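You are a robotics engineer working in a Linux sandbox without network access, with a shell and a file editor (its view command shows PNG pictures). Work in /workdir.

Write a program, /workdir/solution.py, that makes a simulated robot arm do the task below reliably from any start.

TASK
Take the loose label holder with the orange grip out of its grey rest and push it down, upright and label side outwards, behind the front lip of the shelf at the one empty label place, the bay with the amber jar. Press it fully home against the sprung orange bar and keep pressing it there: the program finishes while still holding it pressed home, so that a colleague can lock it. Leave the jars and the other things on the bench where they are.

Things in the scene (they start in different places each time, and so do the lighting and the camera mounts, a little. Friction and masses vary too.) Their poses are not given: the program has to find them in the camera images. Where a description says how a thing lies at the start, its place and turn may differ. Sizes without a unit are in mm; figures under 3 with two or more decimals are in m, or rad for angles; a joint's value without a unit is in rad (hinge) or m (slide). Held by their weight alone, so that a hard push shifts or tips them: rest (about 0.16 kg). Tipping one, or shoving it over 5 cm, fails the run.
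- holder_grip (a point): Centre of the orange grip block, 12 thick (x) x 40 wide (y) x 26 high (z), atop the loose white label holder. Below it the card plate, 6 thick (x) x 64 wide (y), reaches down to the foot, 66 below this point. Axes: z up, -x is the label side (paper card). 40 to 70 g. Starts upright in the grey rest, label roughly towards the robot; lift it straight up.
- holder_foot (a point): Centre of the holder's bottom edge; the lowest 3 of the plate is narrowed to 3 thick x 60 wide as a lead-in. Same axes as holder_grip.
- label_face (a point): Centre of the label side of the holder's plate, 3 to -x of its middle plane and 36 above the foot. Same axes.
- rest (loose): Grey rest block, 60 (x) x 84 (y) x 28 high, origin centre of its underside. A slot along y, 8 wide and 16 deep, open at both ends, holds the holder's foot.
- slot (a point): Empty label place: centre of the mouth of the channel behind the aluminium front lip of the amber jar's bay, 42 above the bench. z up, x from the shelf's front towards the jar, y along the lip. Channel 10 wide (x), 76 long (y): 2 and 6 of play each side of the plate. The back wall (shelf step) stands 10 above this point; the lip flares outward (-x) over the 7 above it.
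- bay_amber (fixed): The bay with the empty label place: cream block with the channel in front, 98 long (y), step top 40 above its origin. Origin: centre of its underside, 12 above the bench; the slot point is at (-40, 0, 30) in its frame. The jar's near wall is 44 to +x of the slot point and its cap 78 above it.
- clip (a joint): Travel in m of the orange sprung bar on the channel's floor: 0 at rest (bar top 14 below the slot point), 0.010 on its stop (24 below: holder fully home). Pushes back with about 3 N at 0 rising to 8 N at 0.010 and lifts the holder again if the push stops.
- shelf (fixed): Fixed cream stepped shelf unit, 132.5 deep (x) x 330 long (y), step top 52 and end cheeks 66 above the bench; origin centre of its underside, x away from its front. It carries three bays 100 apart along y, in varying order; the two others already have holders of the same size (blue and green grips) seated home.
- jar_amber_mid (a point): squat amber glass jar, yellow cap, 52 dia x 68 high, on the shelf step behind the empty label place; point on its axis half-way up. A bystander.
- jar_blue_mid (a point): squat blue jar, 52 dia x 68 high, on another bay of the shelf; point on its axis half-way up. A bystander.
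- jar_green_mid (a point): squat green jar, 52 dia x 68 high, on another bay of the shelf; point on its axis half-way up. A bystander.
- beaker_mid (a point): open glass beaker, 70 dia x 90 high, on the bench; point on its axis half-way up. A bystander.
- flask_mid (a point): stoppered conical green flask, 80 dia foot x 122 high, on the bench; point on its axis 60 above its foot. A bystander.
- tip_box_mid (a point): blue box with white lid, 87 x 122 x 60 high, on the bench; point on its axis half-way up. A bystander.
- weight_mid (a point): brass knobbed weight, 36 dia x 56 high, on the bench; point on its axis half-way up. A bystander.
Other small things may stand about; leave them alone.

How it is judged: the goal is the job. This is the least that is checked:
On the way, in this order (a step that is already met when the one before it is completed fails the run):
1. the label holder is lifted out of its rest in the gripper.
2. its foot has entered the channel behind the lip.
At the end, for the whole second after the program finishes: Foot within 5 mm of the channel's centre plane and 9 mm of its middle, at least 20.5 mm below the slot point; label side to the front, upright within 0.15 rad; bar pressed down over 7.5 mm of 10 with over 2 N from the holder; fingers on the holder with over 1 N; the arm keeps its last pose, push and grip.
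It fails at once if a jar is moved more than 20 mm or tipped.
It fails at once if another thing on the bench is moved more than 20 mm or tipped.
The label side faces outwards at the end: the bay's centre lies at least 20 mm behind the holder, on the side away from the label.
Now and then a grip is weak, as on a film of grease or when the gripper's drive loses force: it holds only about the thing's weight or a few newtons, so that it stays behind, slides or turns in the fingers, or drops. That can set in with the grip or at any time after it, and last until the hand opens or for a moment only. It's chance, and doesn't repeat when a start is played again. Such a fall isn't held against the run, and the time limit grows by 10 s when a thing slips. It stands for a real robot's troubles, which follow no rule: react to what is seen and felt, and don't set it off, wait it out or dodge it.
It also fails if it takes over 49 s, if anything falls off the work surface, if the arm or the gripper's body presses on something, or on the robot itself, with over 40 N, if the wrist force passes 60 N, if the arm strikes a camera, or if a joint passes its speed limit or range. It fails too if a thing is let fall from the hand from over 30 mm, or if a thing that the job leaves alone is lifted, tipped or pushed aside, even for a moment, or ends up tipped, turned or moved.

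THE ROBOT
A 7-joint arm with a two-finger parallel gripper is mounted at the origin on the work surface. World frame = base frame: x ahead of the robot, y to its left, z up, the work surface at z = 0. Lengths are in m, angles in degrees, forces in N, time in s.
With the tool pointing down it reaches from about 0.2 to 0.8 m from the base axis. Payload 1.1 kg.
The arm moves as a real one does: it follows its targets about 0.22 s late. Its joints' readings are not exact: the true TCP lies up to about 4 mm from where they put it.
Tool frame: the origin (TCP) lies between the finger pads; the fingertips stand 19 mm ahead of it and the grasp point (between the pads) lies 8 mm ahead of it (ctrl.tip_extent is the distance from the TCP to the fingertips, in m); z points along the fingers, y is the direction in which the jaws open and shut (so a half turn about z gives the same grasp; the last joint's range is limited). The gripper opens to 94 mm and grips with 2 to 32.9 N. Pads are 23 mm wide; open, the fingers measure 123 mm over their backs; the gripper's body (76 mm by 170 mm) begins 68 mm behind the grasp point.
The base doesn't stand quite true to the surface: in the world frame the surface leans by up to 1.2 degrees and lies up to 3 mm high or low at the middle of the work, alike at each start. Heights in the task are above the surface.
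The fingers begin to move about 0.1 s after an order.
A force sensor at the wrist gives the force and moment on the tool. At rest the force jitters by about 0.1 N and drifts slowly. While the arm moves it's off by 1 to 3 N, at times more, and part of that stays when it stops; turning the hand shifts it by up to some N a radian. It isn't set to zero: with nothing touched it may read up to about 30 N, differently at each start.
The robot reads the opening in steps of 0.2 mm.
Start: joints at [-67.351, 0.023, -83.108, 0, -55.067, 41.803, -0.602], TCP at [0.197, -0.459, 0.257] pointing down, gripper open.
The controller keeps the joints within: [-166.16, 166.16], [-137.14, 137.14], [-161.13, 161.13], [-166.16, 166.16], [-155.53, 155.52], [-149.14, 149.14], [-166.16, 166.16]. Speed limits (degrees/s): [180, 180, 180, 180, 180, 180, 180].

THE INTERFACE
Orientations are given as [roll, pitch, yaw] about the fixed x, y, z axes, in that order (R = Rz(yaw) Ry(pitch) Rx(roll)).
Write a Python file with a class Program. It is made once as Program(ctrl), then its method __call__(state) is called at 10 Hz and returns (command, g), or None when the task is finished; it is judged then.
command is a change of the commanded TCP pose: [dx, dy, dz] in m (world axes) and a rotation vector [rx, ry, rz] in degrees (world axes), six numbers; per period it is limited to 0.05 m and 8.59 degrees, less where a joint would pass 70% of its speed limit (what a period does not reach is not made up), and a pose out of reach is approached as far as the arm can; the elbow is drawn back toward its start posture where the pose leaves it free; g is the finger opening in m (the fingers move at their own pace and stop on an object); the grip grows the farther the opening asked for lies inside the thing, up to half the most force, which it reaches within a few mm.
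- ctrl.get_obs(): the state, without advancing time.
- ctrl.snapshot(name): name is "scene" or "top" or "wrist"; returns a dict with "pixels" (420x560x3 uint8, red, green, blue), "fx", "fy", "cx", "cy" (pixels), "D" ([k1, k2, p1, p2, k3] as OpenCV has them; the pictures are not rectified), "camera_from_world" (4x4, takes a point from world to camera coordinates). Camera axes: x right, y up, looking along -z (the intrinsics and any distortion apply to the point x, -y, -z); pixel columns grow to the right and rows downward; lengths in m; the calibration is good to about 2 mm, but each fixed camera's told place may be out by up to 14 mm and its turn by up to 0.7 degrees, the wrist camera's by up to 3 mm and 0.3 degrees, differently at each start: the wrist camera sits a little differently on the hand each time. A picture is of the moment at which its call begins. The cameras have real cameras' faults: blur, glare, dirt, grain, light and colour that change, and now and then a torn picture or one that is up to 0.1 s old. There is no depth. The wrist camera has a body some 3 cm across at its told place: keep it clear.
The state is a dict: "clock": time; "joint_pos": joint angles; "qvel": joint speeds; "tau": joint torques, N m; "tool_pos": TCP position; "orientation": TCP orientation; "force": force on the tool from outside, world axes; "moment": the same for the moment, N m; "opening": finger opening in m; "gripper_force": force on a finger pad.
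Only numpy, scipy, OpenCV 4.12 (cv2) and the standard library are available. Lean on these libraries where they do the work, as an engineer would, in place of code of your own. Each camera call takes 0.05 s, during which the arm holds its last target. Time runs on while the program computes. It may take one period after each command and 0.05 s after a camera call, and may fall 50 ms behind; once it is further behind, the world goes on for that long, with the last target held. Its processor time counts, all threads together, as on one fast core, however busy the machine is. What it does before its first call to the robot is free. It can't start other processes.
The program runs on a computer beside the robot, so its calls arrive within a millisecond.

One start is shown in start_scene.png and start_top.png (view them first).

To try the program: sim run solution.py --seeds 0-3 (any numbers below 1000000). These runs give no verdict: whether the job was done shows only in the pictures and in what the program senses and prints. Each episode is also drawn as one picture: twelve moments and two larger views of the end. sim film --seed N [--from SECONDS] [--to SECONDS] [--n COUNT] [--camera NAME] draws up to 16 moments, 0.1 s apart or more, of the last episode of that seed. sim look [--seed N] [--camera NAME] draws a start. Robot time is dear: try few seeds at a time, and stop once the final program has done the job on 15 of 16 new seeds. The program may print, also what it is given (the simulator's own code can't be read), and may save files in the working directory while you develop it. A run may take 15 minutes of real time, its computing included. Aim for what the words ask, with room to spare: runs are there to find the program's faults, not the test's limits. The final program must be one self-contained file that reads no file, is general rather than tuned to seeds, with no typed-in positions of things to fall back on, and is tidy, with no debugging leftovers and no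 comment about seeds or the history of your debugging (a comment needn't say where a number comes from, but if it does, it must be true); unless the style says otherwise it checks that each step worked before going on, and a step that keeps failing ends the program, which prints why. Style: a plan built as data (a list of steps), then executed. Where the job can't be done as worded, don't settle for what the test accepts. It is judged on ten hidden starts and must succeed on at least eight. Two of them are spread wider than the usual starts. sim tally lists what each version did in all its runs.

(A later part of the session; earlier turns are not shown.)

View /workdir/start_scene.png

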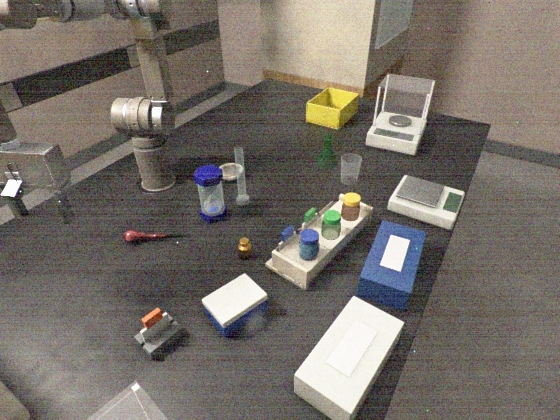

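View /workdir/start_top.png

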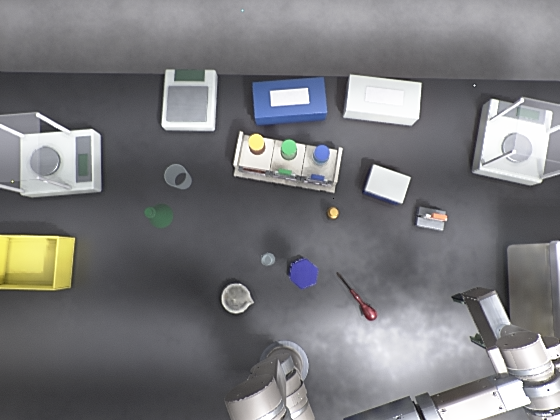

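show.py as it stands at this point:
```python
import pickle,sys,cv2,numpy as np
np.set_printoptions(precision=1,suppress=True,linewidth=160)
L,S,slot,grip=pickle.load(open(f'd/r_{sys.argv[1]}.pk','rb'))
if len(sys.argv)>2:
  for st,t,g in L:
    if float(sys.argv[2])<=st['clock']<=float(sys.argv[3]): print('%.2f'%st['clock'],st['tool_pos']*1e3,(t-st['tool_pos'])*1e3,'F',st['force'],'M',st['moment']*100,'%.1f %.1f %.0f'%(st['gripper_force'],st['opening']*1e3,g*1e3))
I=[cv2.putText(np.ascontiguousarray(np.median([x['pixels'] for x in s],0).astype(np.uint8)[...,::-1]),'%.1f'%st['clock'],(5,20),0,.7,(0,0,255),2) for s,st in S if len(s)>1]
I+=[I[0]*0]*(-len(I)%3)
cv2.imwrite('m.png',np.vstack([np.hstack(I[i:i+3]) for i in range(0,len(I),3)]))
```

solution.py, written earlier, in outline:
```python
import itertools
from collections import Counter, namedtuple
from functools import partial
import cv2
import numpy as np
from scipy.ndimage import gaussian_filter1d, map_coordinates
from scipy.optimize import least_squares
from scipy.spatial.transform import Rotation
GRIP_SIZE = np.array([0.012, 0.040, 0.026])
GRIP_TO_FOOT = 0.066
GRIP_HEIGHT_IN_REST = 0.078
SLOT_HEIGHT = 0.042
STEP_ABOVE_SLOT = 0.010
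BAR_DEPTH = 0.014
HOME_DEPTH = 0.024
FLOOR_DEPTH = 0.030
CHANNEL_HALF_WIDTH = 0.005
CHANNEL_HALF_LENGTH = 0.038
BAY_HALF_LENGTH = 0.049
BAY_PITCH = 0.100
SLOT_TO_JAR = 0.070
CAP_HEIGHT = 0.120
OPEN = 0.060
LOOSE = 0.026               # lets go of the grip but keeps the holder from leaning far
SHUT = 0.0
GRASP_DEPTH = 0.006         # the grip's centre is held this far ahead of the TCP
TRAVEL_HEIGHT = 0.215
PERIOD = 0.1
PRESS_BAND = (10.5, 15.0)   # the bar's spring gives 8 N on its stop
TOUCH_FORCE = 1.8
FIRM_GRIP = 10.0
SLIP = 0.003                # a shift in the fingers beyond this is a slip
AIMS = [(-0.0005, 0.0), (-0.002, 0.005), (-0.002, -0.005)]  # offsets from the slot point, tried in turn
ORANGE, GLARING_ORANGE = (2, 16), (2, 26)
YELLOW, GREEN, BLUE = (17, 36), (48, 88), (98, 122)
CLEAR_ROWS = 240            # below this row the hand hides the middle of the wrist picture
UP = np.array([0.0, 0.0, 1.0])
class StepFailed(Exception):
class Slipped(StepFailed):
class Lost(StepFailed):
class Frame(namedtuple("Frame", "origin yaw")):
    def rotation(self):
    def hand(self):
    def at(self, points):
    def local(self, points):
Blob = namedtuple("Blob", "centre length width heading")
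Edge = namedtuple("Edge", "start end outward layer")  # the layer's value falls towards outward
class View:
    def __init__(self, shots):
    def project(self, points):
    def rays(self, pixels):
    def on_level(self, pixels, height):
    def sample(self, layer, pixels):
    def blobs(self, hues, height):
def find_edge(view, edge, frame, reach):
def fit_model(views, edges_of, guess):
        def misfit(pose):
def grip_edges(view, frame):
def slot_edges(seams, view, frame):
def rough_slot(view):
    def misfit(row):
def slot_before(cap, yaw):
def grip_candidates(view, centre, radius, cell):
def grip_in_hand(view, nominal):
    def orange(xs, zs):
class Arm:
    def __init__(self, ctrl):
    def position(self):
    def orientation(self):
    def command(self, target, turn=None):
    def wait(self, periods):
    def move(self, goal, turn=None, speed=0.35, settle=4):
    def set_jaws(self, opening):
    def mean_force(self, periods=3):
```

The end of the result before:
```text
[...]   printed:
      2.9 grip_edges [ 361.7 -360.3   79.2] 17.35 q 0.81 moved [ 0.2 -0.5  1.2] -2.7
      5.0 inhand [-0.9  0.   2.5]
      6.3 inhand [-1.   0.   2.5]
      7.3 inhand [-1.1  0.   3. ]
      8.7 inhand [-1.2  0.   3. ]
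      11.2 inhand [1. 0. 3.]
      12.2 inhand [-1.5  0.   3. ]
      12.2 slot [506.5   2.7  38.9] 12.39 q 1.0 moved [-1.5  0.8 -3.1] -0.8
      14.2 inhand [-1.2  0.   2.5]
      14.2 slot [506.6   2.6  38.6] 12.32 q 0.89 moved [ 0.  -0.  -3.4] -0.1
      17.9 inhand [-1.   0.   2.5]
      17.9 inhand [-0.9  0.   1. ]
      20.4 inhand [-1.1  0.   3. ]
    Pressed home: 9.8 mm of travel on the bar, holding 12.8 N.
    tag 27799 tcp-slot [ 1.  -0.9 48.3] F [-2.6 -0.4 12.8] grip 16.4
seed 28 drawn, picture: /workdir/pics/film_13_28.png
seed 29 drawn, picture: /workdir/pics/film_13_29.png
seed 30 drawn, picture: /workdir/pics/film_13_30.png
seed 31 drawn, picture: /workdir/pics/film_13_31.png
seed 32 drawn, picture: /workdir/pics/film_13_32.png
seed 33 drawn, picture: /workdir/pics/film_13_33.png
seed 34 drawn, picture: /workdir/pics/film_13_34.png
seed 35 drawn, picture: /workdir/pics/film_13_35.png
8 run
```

```bash
cd /workdir; python3 show.py 43752; cp m.png m1.png; python3 show.py 19923 5 7 ; python3 show.py 19923 18.7 22.5; cat > crops.py <<'E'
import pickle,sys,cv2,numpy as np
rows=[]
for t in sys.argv[1:]:
    L,S,*_=pickle.load(open(f'd/r_{t}.pk','rb'))
    rows.append(np.hstack([cv2.resize(np.median([x['pixels'] for x in s],0).astype(np.uint8)[175:285,240:305,::-1],None,fx=3,fy=3,interpolation=cv2.INTER_CUBIC) for s,_ in S[3:12]]))
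cv2.imwrite('m.png',np.vstack(rows))
E
python3 crops.py 43752 10687 19923 27799 50315
```

View /workdir/m1.png

View /workdir/m.png

```text
5.03 [ 408.5 -335.1   90.7] [-0.   0.7 -1.2] F [ 0.7 -0.6  3.5] M [ 5.4 -8.2 -2.1] 0.0 60.1 0
5.13 [ 408.5 -335.1   90.6] [ 0.   0.7 -1.1] F [ 0.9 -0.6  3.6] M [ 6.3 -7.9 -2.4] 0.0 47.4 0
5.23 [ 408.4 -335.1   90.5] [ 0.   0.7 -1. ] F [ 0.8 -0.7  3.5] M [ 5.  -8.1 -2.6] 0.0 27.9 0
5.33 [ 408.4 -335.1   90.4] [ 0.   0.7 -0.9] F [ 0.8 -0.9  3.1] M [ 3.2 -9.1 -1.6] 16.4 11.9 0
5.43 [ 408.4 -335.1   90.4] [ 0.   0.7 -0.9] F [ 1.  -0.7  3.9] M [  4.4 -10.2  -2.1] 16.4 11.9 0
5.68 [ 408.4 -335.1   90.4] [ 0.   0.7 -0.5] F [ 0.9 -0.7  3.8] M [ 5.1 -7.8 -2.5] 2.3 12.1 0
5.78 [ 408.4 -335.1   90.4] [0.  0.7 0.6] F [ 0.8 -0.6  3.6] M [ 5.1 -8.3 -2.1] 2.3 12.1 0
5.88 [ 408.4 -335.1   90.4] [0.  0.7 2.2] F [ 0.8 -0.6  3.7] M [ 5.2 -8.4 -2. ] 2.3 12.1 0
5.98 [ 408.4 -335.1   90.4] [0.  0.7 4.1] F [ 0.8 -0.6  3.7] M [ 5.1 -8.4 -2.1] 2.3 12.1 0
6.08 [ 408.1 -334.8   90.4] [0.4 0.4 5.9] F [ 1.1 -0.9  3.6] M [  2.5 -12.3  -3.1] 2.3 12.1 0
6.18 [ 407.7 -334.1   90.4] [ 0.8 -0.3  7.5] F [ 1.2 -1.4  3.6] M [ -3.9 -16.   -3.9] 2.3 12.1 0
6.28 [ 406.7 -333.1   90.9] [ 1.7 -1.3  8.2] F [ 1.1 -0.9  2.9] M [  0.1 -16.7  -3. ] 2.3 12.1 0
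6.38 [ 407.  -333.3   94. ] [ 1.5 -1.1  5.5] F [ 1.  -0.4  2.8] M [ 4.7 -7.3 -2.2] 16.5 11.9 0
6.48 [ 407.9 -334.    97.1] [ 0.6 -0.4  2.5] F [ 0.6 -0.6  3. ] M [ 4.1 -8.  -1.8] 16.5 11.9 0
6.58 [ 408.  -334.2   98.7] [ 0.4 -0.2  0.8] F [ 0.2 -0.3  3. ] M [11.1  1.5 -1.7] 16.5 11.9 0
6.68 [ 408.2 -334.4   99.4] [ 0.2 -0.   0.1] F [ 0.3 -0.3  2.7] M [10.6  0.8 -3.1] 16.4 11.9 0
6.93 [ 408.5 -334.6  100.1] [-0.1  0.2  1.6] F [ 0.5 -0.5  2.7] M [10.1  0.2 -2.1] 16.4 11.9 0
18.78 [529.  173.7 106. ] [-0.2  0.5 -3.4] F [ 1.5 -1.4  3.2] M [ 8.4 -4.6 -4.2] 16.4 11.9 0
18.88 [529.  173.7 104.8] [-0.2  0.5 -3.4] F [ 1.4 -1.2  3.1] M [ 8.1 -4.5 -4. ] 16.5 11.9 0
18.98 [529.  173.7 103.6] [-0.2  0.5 -3.4] F [ 1.4 -1.2  2.7] M [ 8.4 -4.  -3.6] 16.4 11.9 0
19.08 [529.1 173.7 102.7] [-0.2  0.5 -3.6] F [ 0.8 -1.9  5.7] M [-0.7  6.  -3.7] 16.5 11.9 0
19.48 [529.3 173.8 100.4] [-0.4  0.4 -0.3] F [ 0.8 -1.6  7. ] M [ 4.5  6.1 -3.5] 16.5 11.9 0
19.58 [529.3 173.8 100.4] [-0.4  0.4  0.7] F [ 0.8 -1.6  7. ] M [ 3.9  6.7 -3.7] 16.5 11.9 0
19.68 [529.3 173.8 100.4] [-0.4  0.4  1.7] F [ 0.9 -1.7  7.1] M [ 4.7  6.7 -2.9] 16.5 11.9 0
19.78 [529.3 173.8 100.4] [-0.4  0.4  2.7] F [ 0.7 -1.7  7. ] M [ 4.6  6.6 -3.5] 16.5 11.9 0
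19.88 [529.2 173.7 100.4] [-0.3  0.4  3.7] F [ 1.6 -1.5  7. ] M [ 12.8 -14.6  -4.8] 16.5 11.9 0
19.98 [528.9 173.7 100.4] [0.  0.5 4.7] F [ 2.3 -0.6  6.9] M [ 30.4 -26.3  -5.6] 16.5 11.9 0
20.08 [528.3 173.5 100.4] [0.6 0.7 5.6] F [ 2.1 -0.6  7. ] M [ 32.4 -26.8  -5.9] 16.5 11.9 0
20.18 [527.7 173.3 101. ] [1.2 0.9 6.1] F [ 1.9 -0.6  6.5] M [ 31.8 -24.6  -5. ] 16.5 11.9 0
20.28 [527.7 173.3 103.1] [1.2 0.9 4.9] F [ 1.9 -0.6  4. ] M [ 13.8 -10.2  -3.7] 16.4 11.9 0
20.38 [527.6 173.2 104.7] [1.3 0.9 3.4] F [ 2.1 -1.7  2.9] M [  7.4 -22.4  -5.5] 16.5 11.9 26
20.48 [527.6 173.2 106.4] [1.3 0.9 1.7] F [ 1.2 -1.2  3.3] M [ 7.6 -4.4 -4. ] 0.0 22.5 26
20.58 [528.3 173.5 107.6] [0.6 0.7 0.4] F [ 1.4 -1.2  3.6] M [ 8.5 -4.9 -3.2] 0.0 25.5 26
20.68 [528.6 173.6 108.3] [ 0.2  0.6 -0.2] F [ 1.4 -1.   3.5] M [ 8.2 -4.6 -3.7] 0.0 25.9 26
20.78 [528.8 173.6 108.5] [ 0.1  0.6 -0.5] F [ 0.9 -1.2  3.3] M [ 7.8 -4.9 -3.9] 0.0 25.9 26
20.88 [528.9 173.6 108.7] [ 0.   0.5 -2.1] F [ 1.2 -1.3  3.4] M [ 8.1 -4.7 -3.5] 0.0 25.9 26
20.98 [528.9 173.6 108.7] [ 0.   0.5 -5.4] F [ 1.1 -1.3  3.3] M [ 8.1 -4.1 -4.3] 0.0 25.9 26
21.08 [528.9 173.6 108.7] [ 0.   0.5 -8.7] F [ 1.2 -1.2  3.3] M [ 8.5 -4.8 -4.3] 0.0 25.9 26
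21.18 [529.9 174.  108.7] [ -1.1   0.2 -10.2] F [ 1.2 -1.   3.1] M [ 7.8 -4.7 -3.3] 0.0 25.9 26
21.28 [531.4 174.5 108.5] [ -2.6  -0.3 -10. ] F [ 1.5 -1.1  3.4] M [ 8.9 -6.  -4. ] 0.0 25.9 26
21.38 [531.1 174.3 105.8] [-2.2 -0.2 -7.3] F [ 0.9 -1.1  3.3] M [ 8.  -4.2 -3.8] 0.0 25.9 26
21.48 [529.9 174.  102.7] [-1.1  0.2 -4.2] F [ 1.2 -1.5  3.1] M [ 8.2 -4.1 -3.9] 0.0 25.9 26
21.58 [529.4 173.8 101. ] [-0.6  0.3 -2.5] F [ 1.5 -0.8  3.8] M [ 8.1 -3.9 -4. ] 0.0 25.9 26
21.68 [529.3 173.8 100.1] [-0.4  0.4 -1.7] F [ 1.2 -1.   3.5] M [ 8.6 -4.8 -3.6] 0.0 25.9 0
21.78 [529.2 173.7  99.7] [-0.3  0.4 -1.3] F [ 1.2 -1.3  3.5] M [ 8.4 -4.2 -4.3] 0.0 13.5 0
21.88 [529.1 173.7  99.7] [-0.2  0.4 -1.2] F [ 1.  -1.2  4.9] M [ 6.8  2.9 -4.2] 16.4 11.9 0
21.98 [529.1 173.7  99.7] [-0.3  0.4 -1.2] F [ 0.8 -1.2  4.9] M [ 7.5  2.1 -4.6] 16.4 11.9 0
22.38 [529.1 173.7  99.7] [-0.2  0.4 -2. ] F [ 0.9 -1.3  4.9] M [ 7.7  2.6 -4.2] 16.4 11.9 0
22.48 [529.1 173.7  99.4] [-0.3  0.4 -2.5] F [ 0.5 -1.3  6.5] M [ 3.4 14.7 -3.7] 16.4 11.9 0
```

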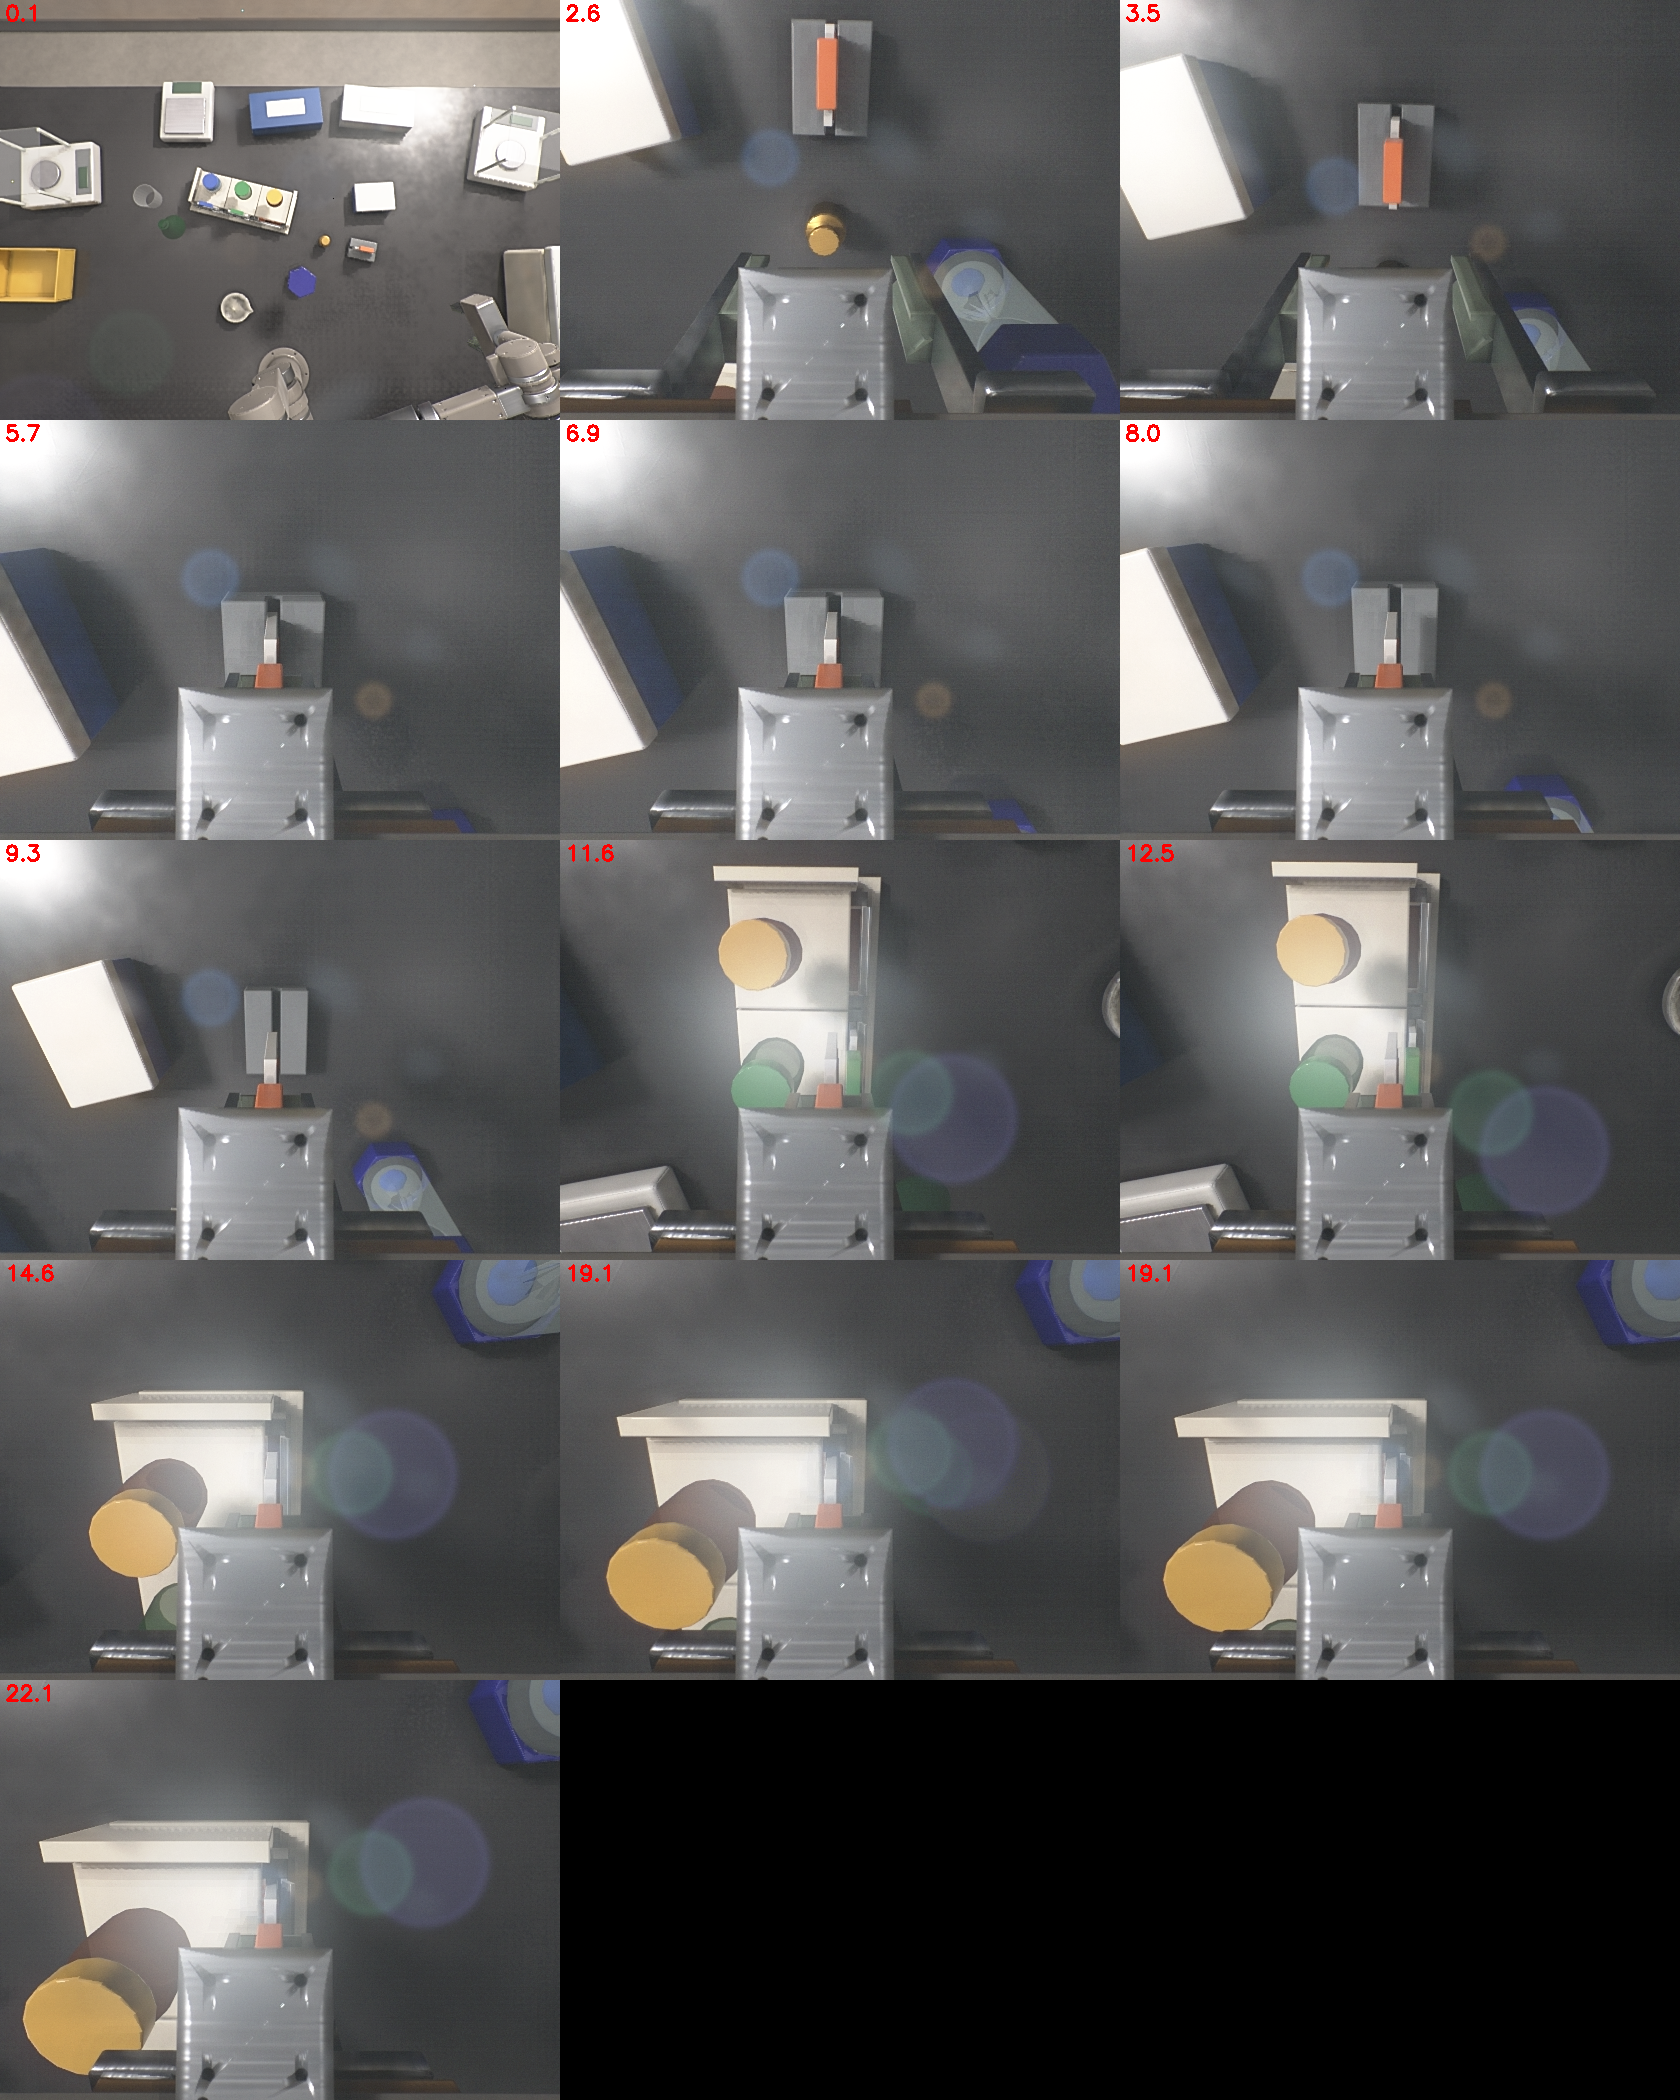

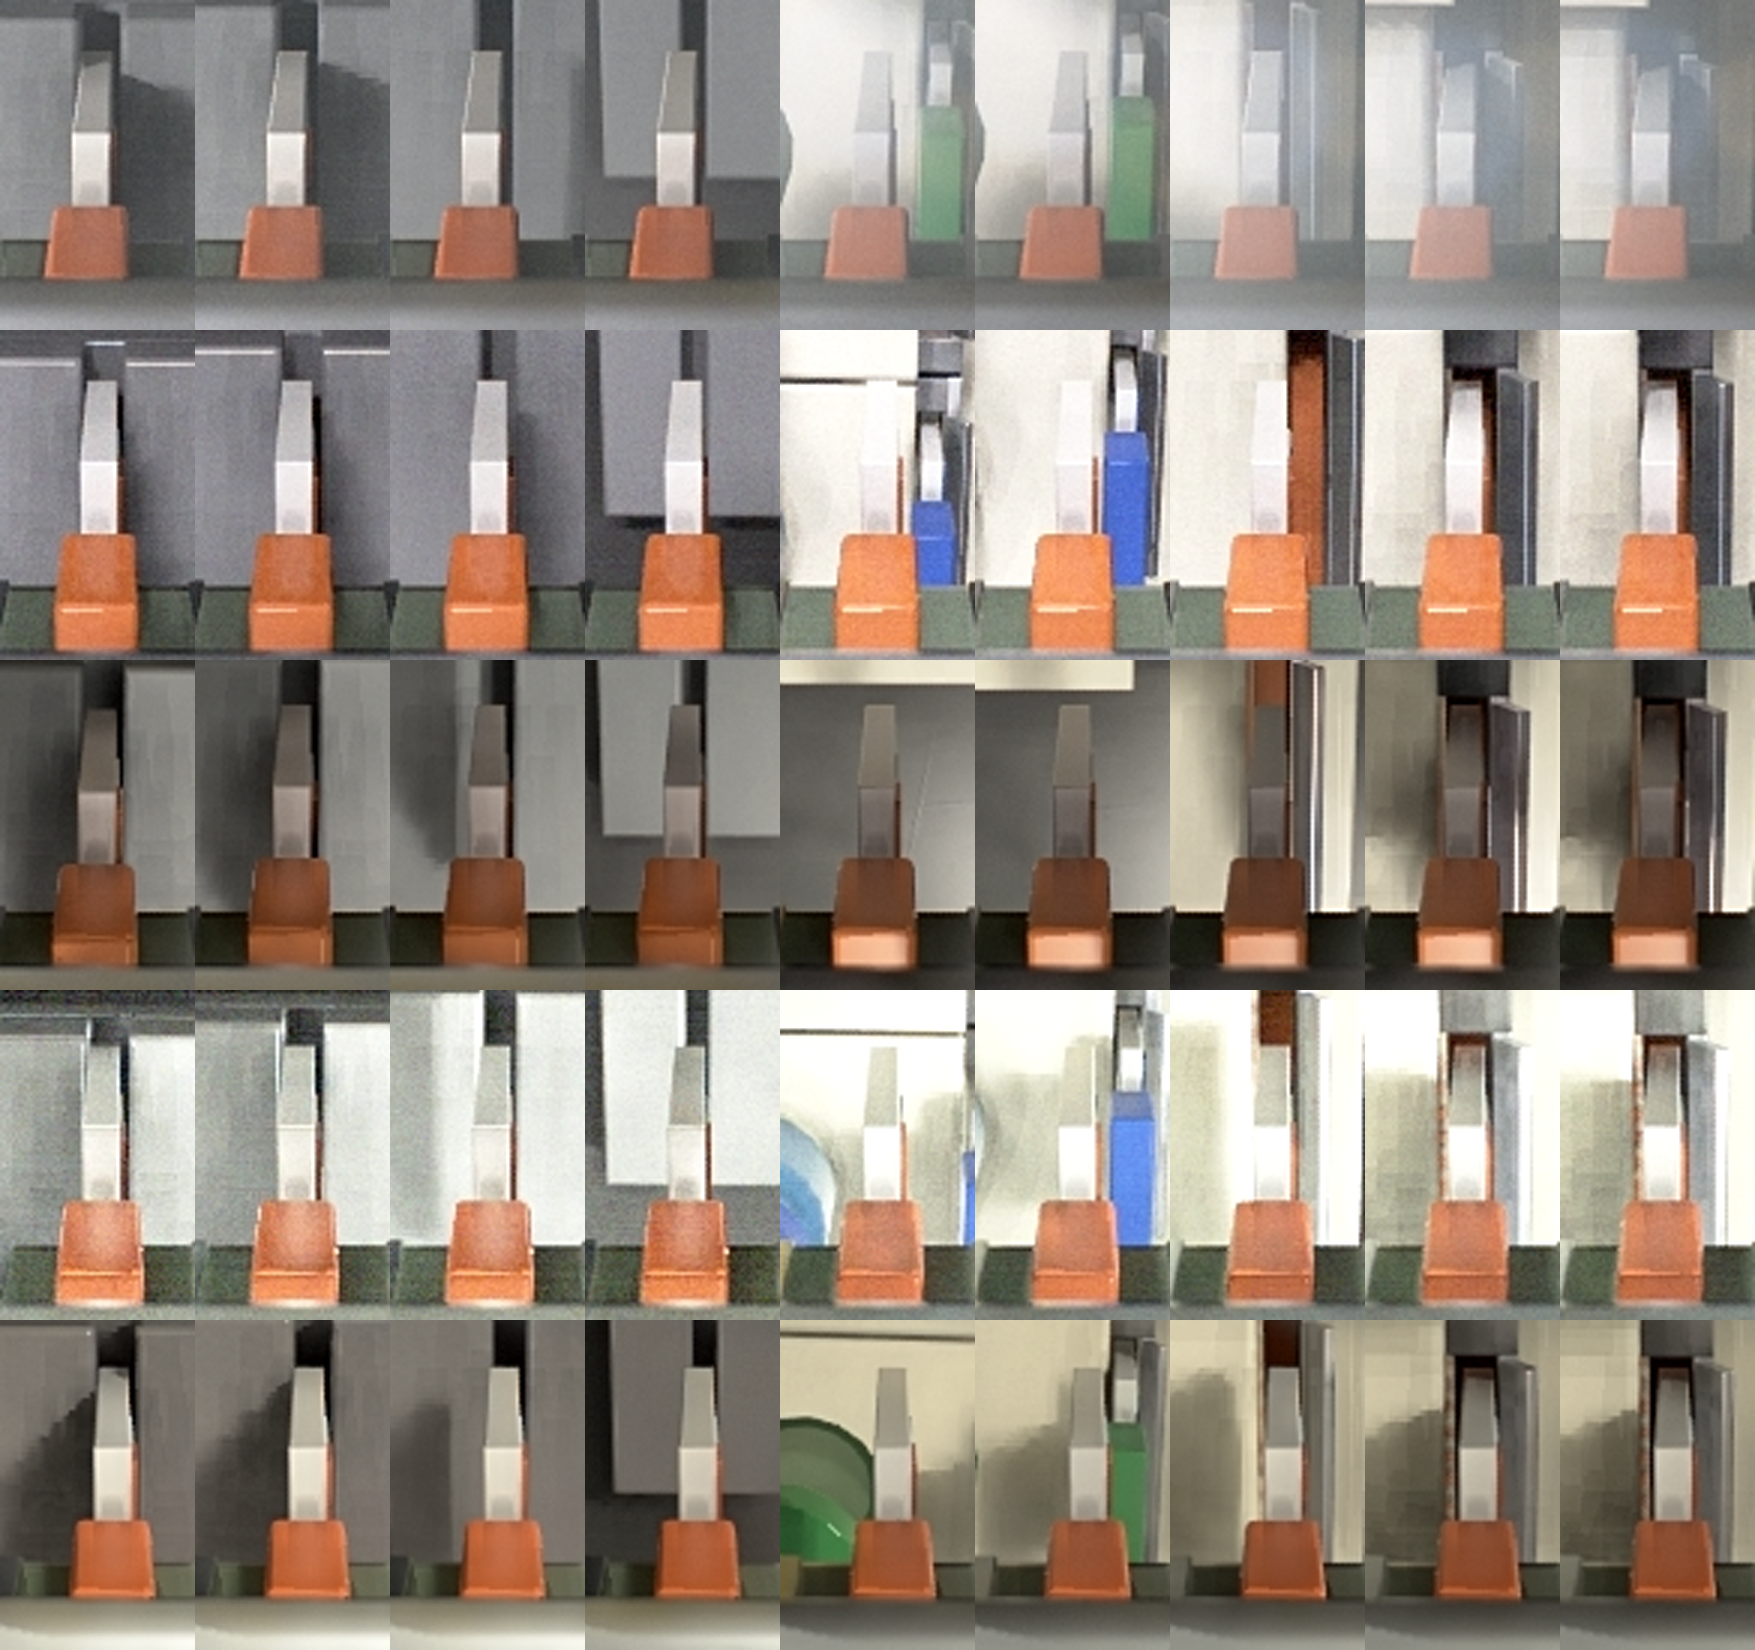

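```bash
cd /workdir; cat > a4.py <<'E'
from solution import *
import pickle
log,sh=pickle.load(open('d/sv_54648.pk','rb'));v=View(sh['scene'][0]);t=View(sh['top'][0])
im=cv2.resize(sh['scene'][0][0]['pixels'][100:300,140:420,::-1],None,fx=5,fy=5,interpolation=cv2.INTER_CUBIC)
for px in[(300,279),(265,266)]:
  for h in np.arange(0.1,.21,.02):
    P=t.on_level([px],h);p=tuple(((v.project(P)[0]-[140,100])*5).astype(int).tolist());cv2.circle(im,p,3,(0,0,255),-1);cv2.putText(im,'%d'%round(h*1e3),p,0,.5,(0,255,255));
  print(P)
cv2.imwrite('m.png',im)
E
python3 a4.py
```

View /workdir/m.png

View /workdir/pics/film_13_28.png

```text
[[ 0.28877224 -0.04192635  0.2       ]]
[[0.32251546 0.05172    0.2       ]]
```

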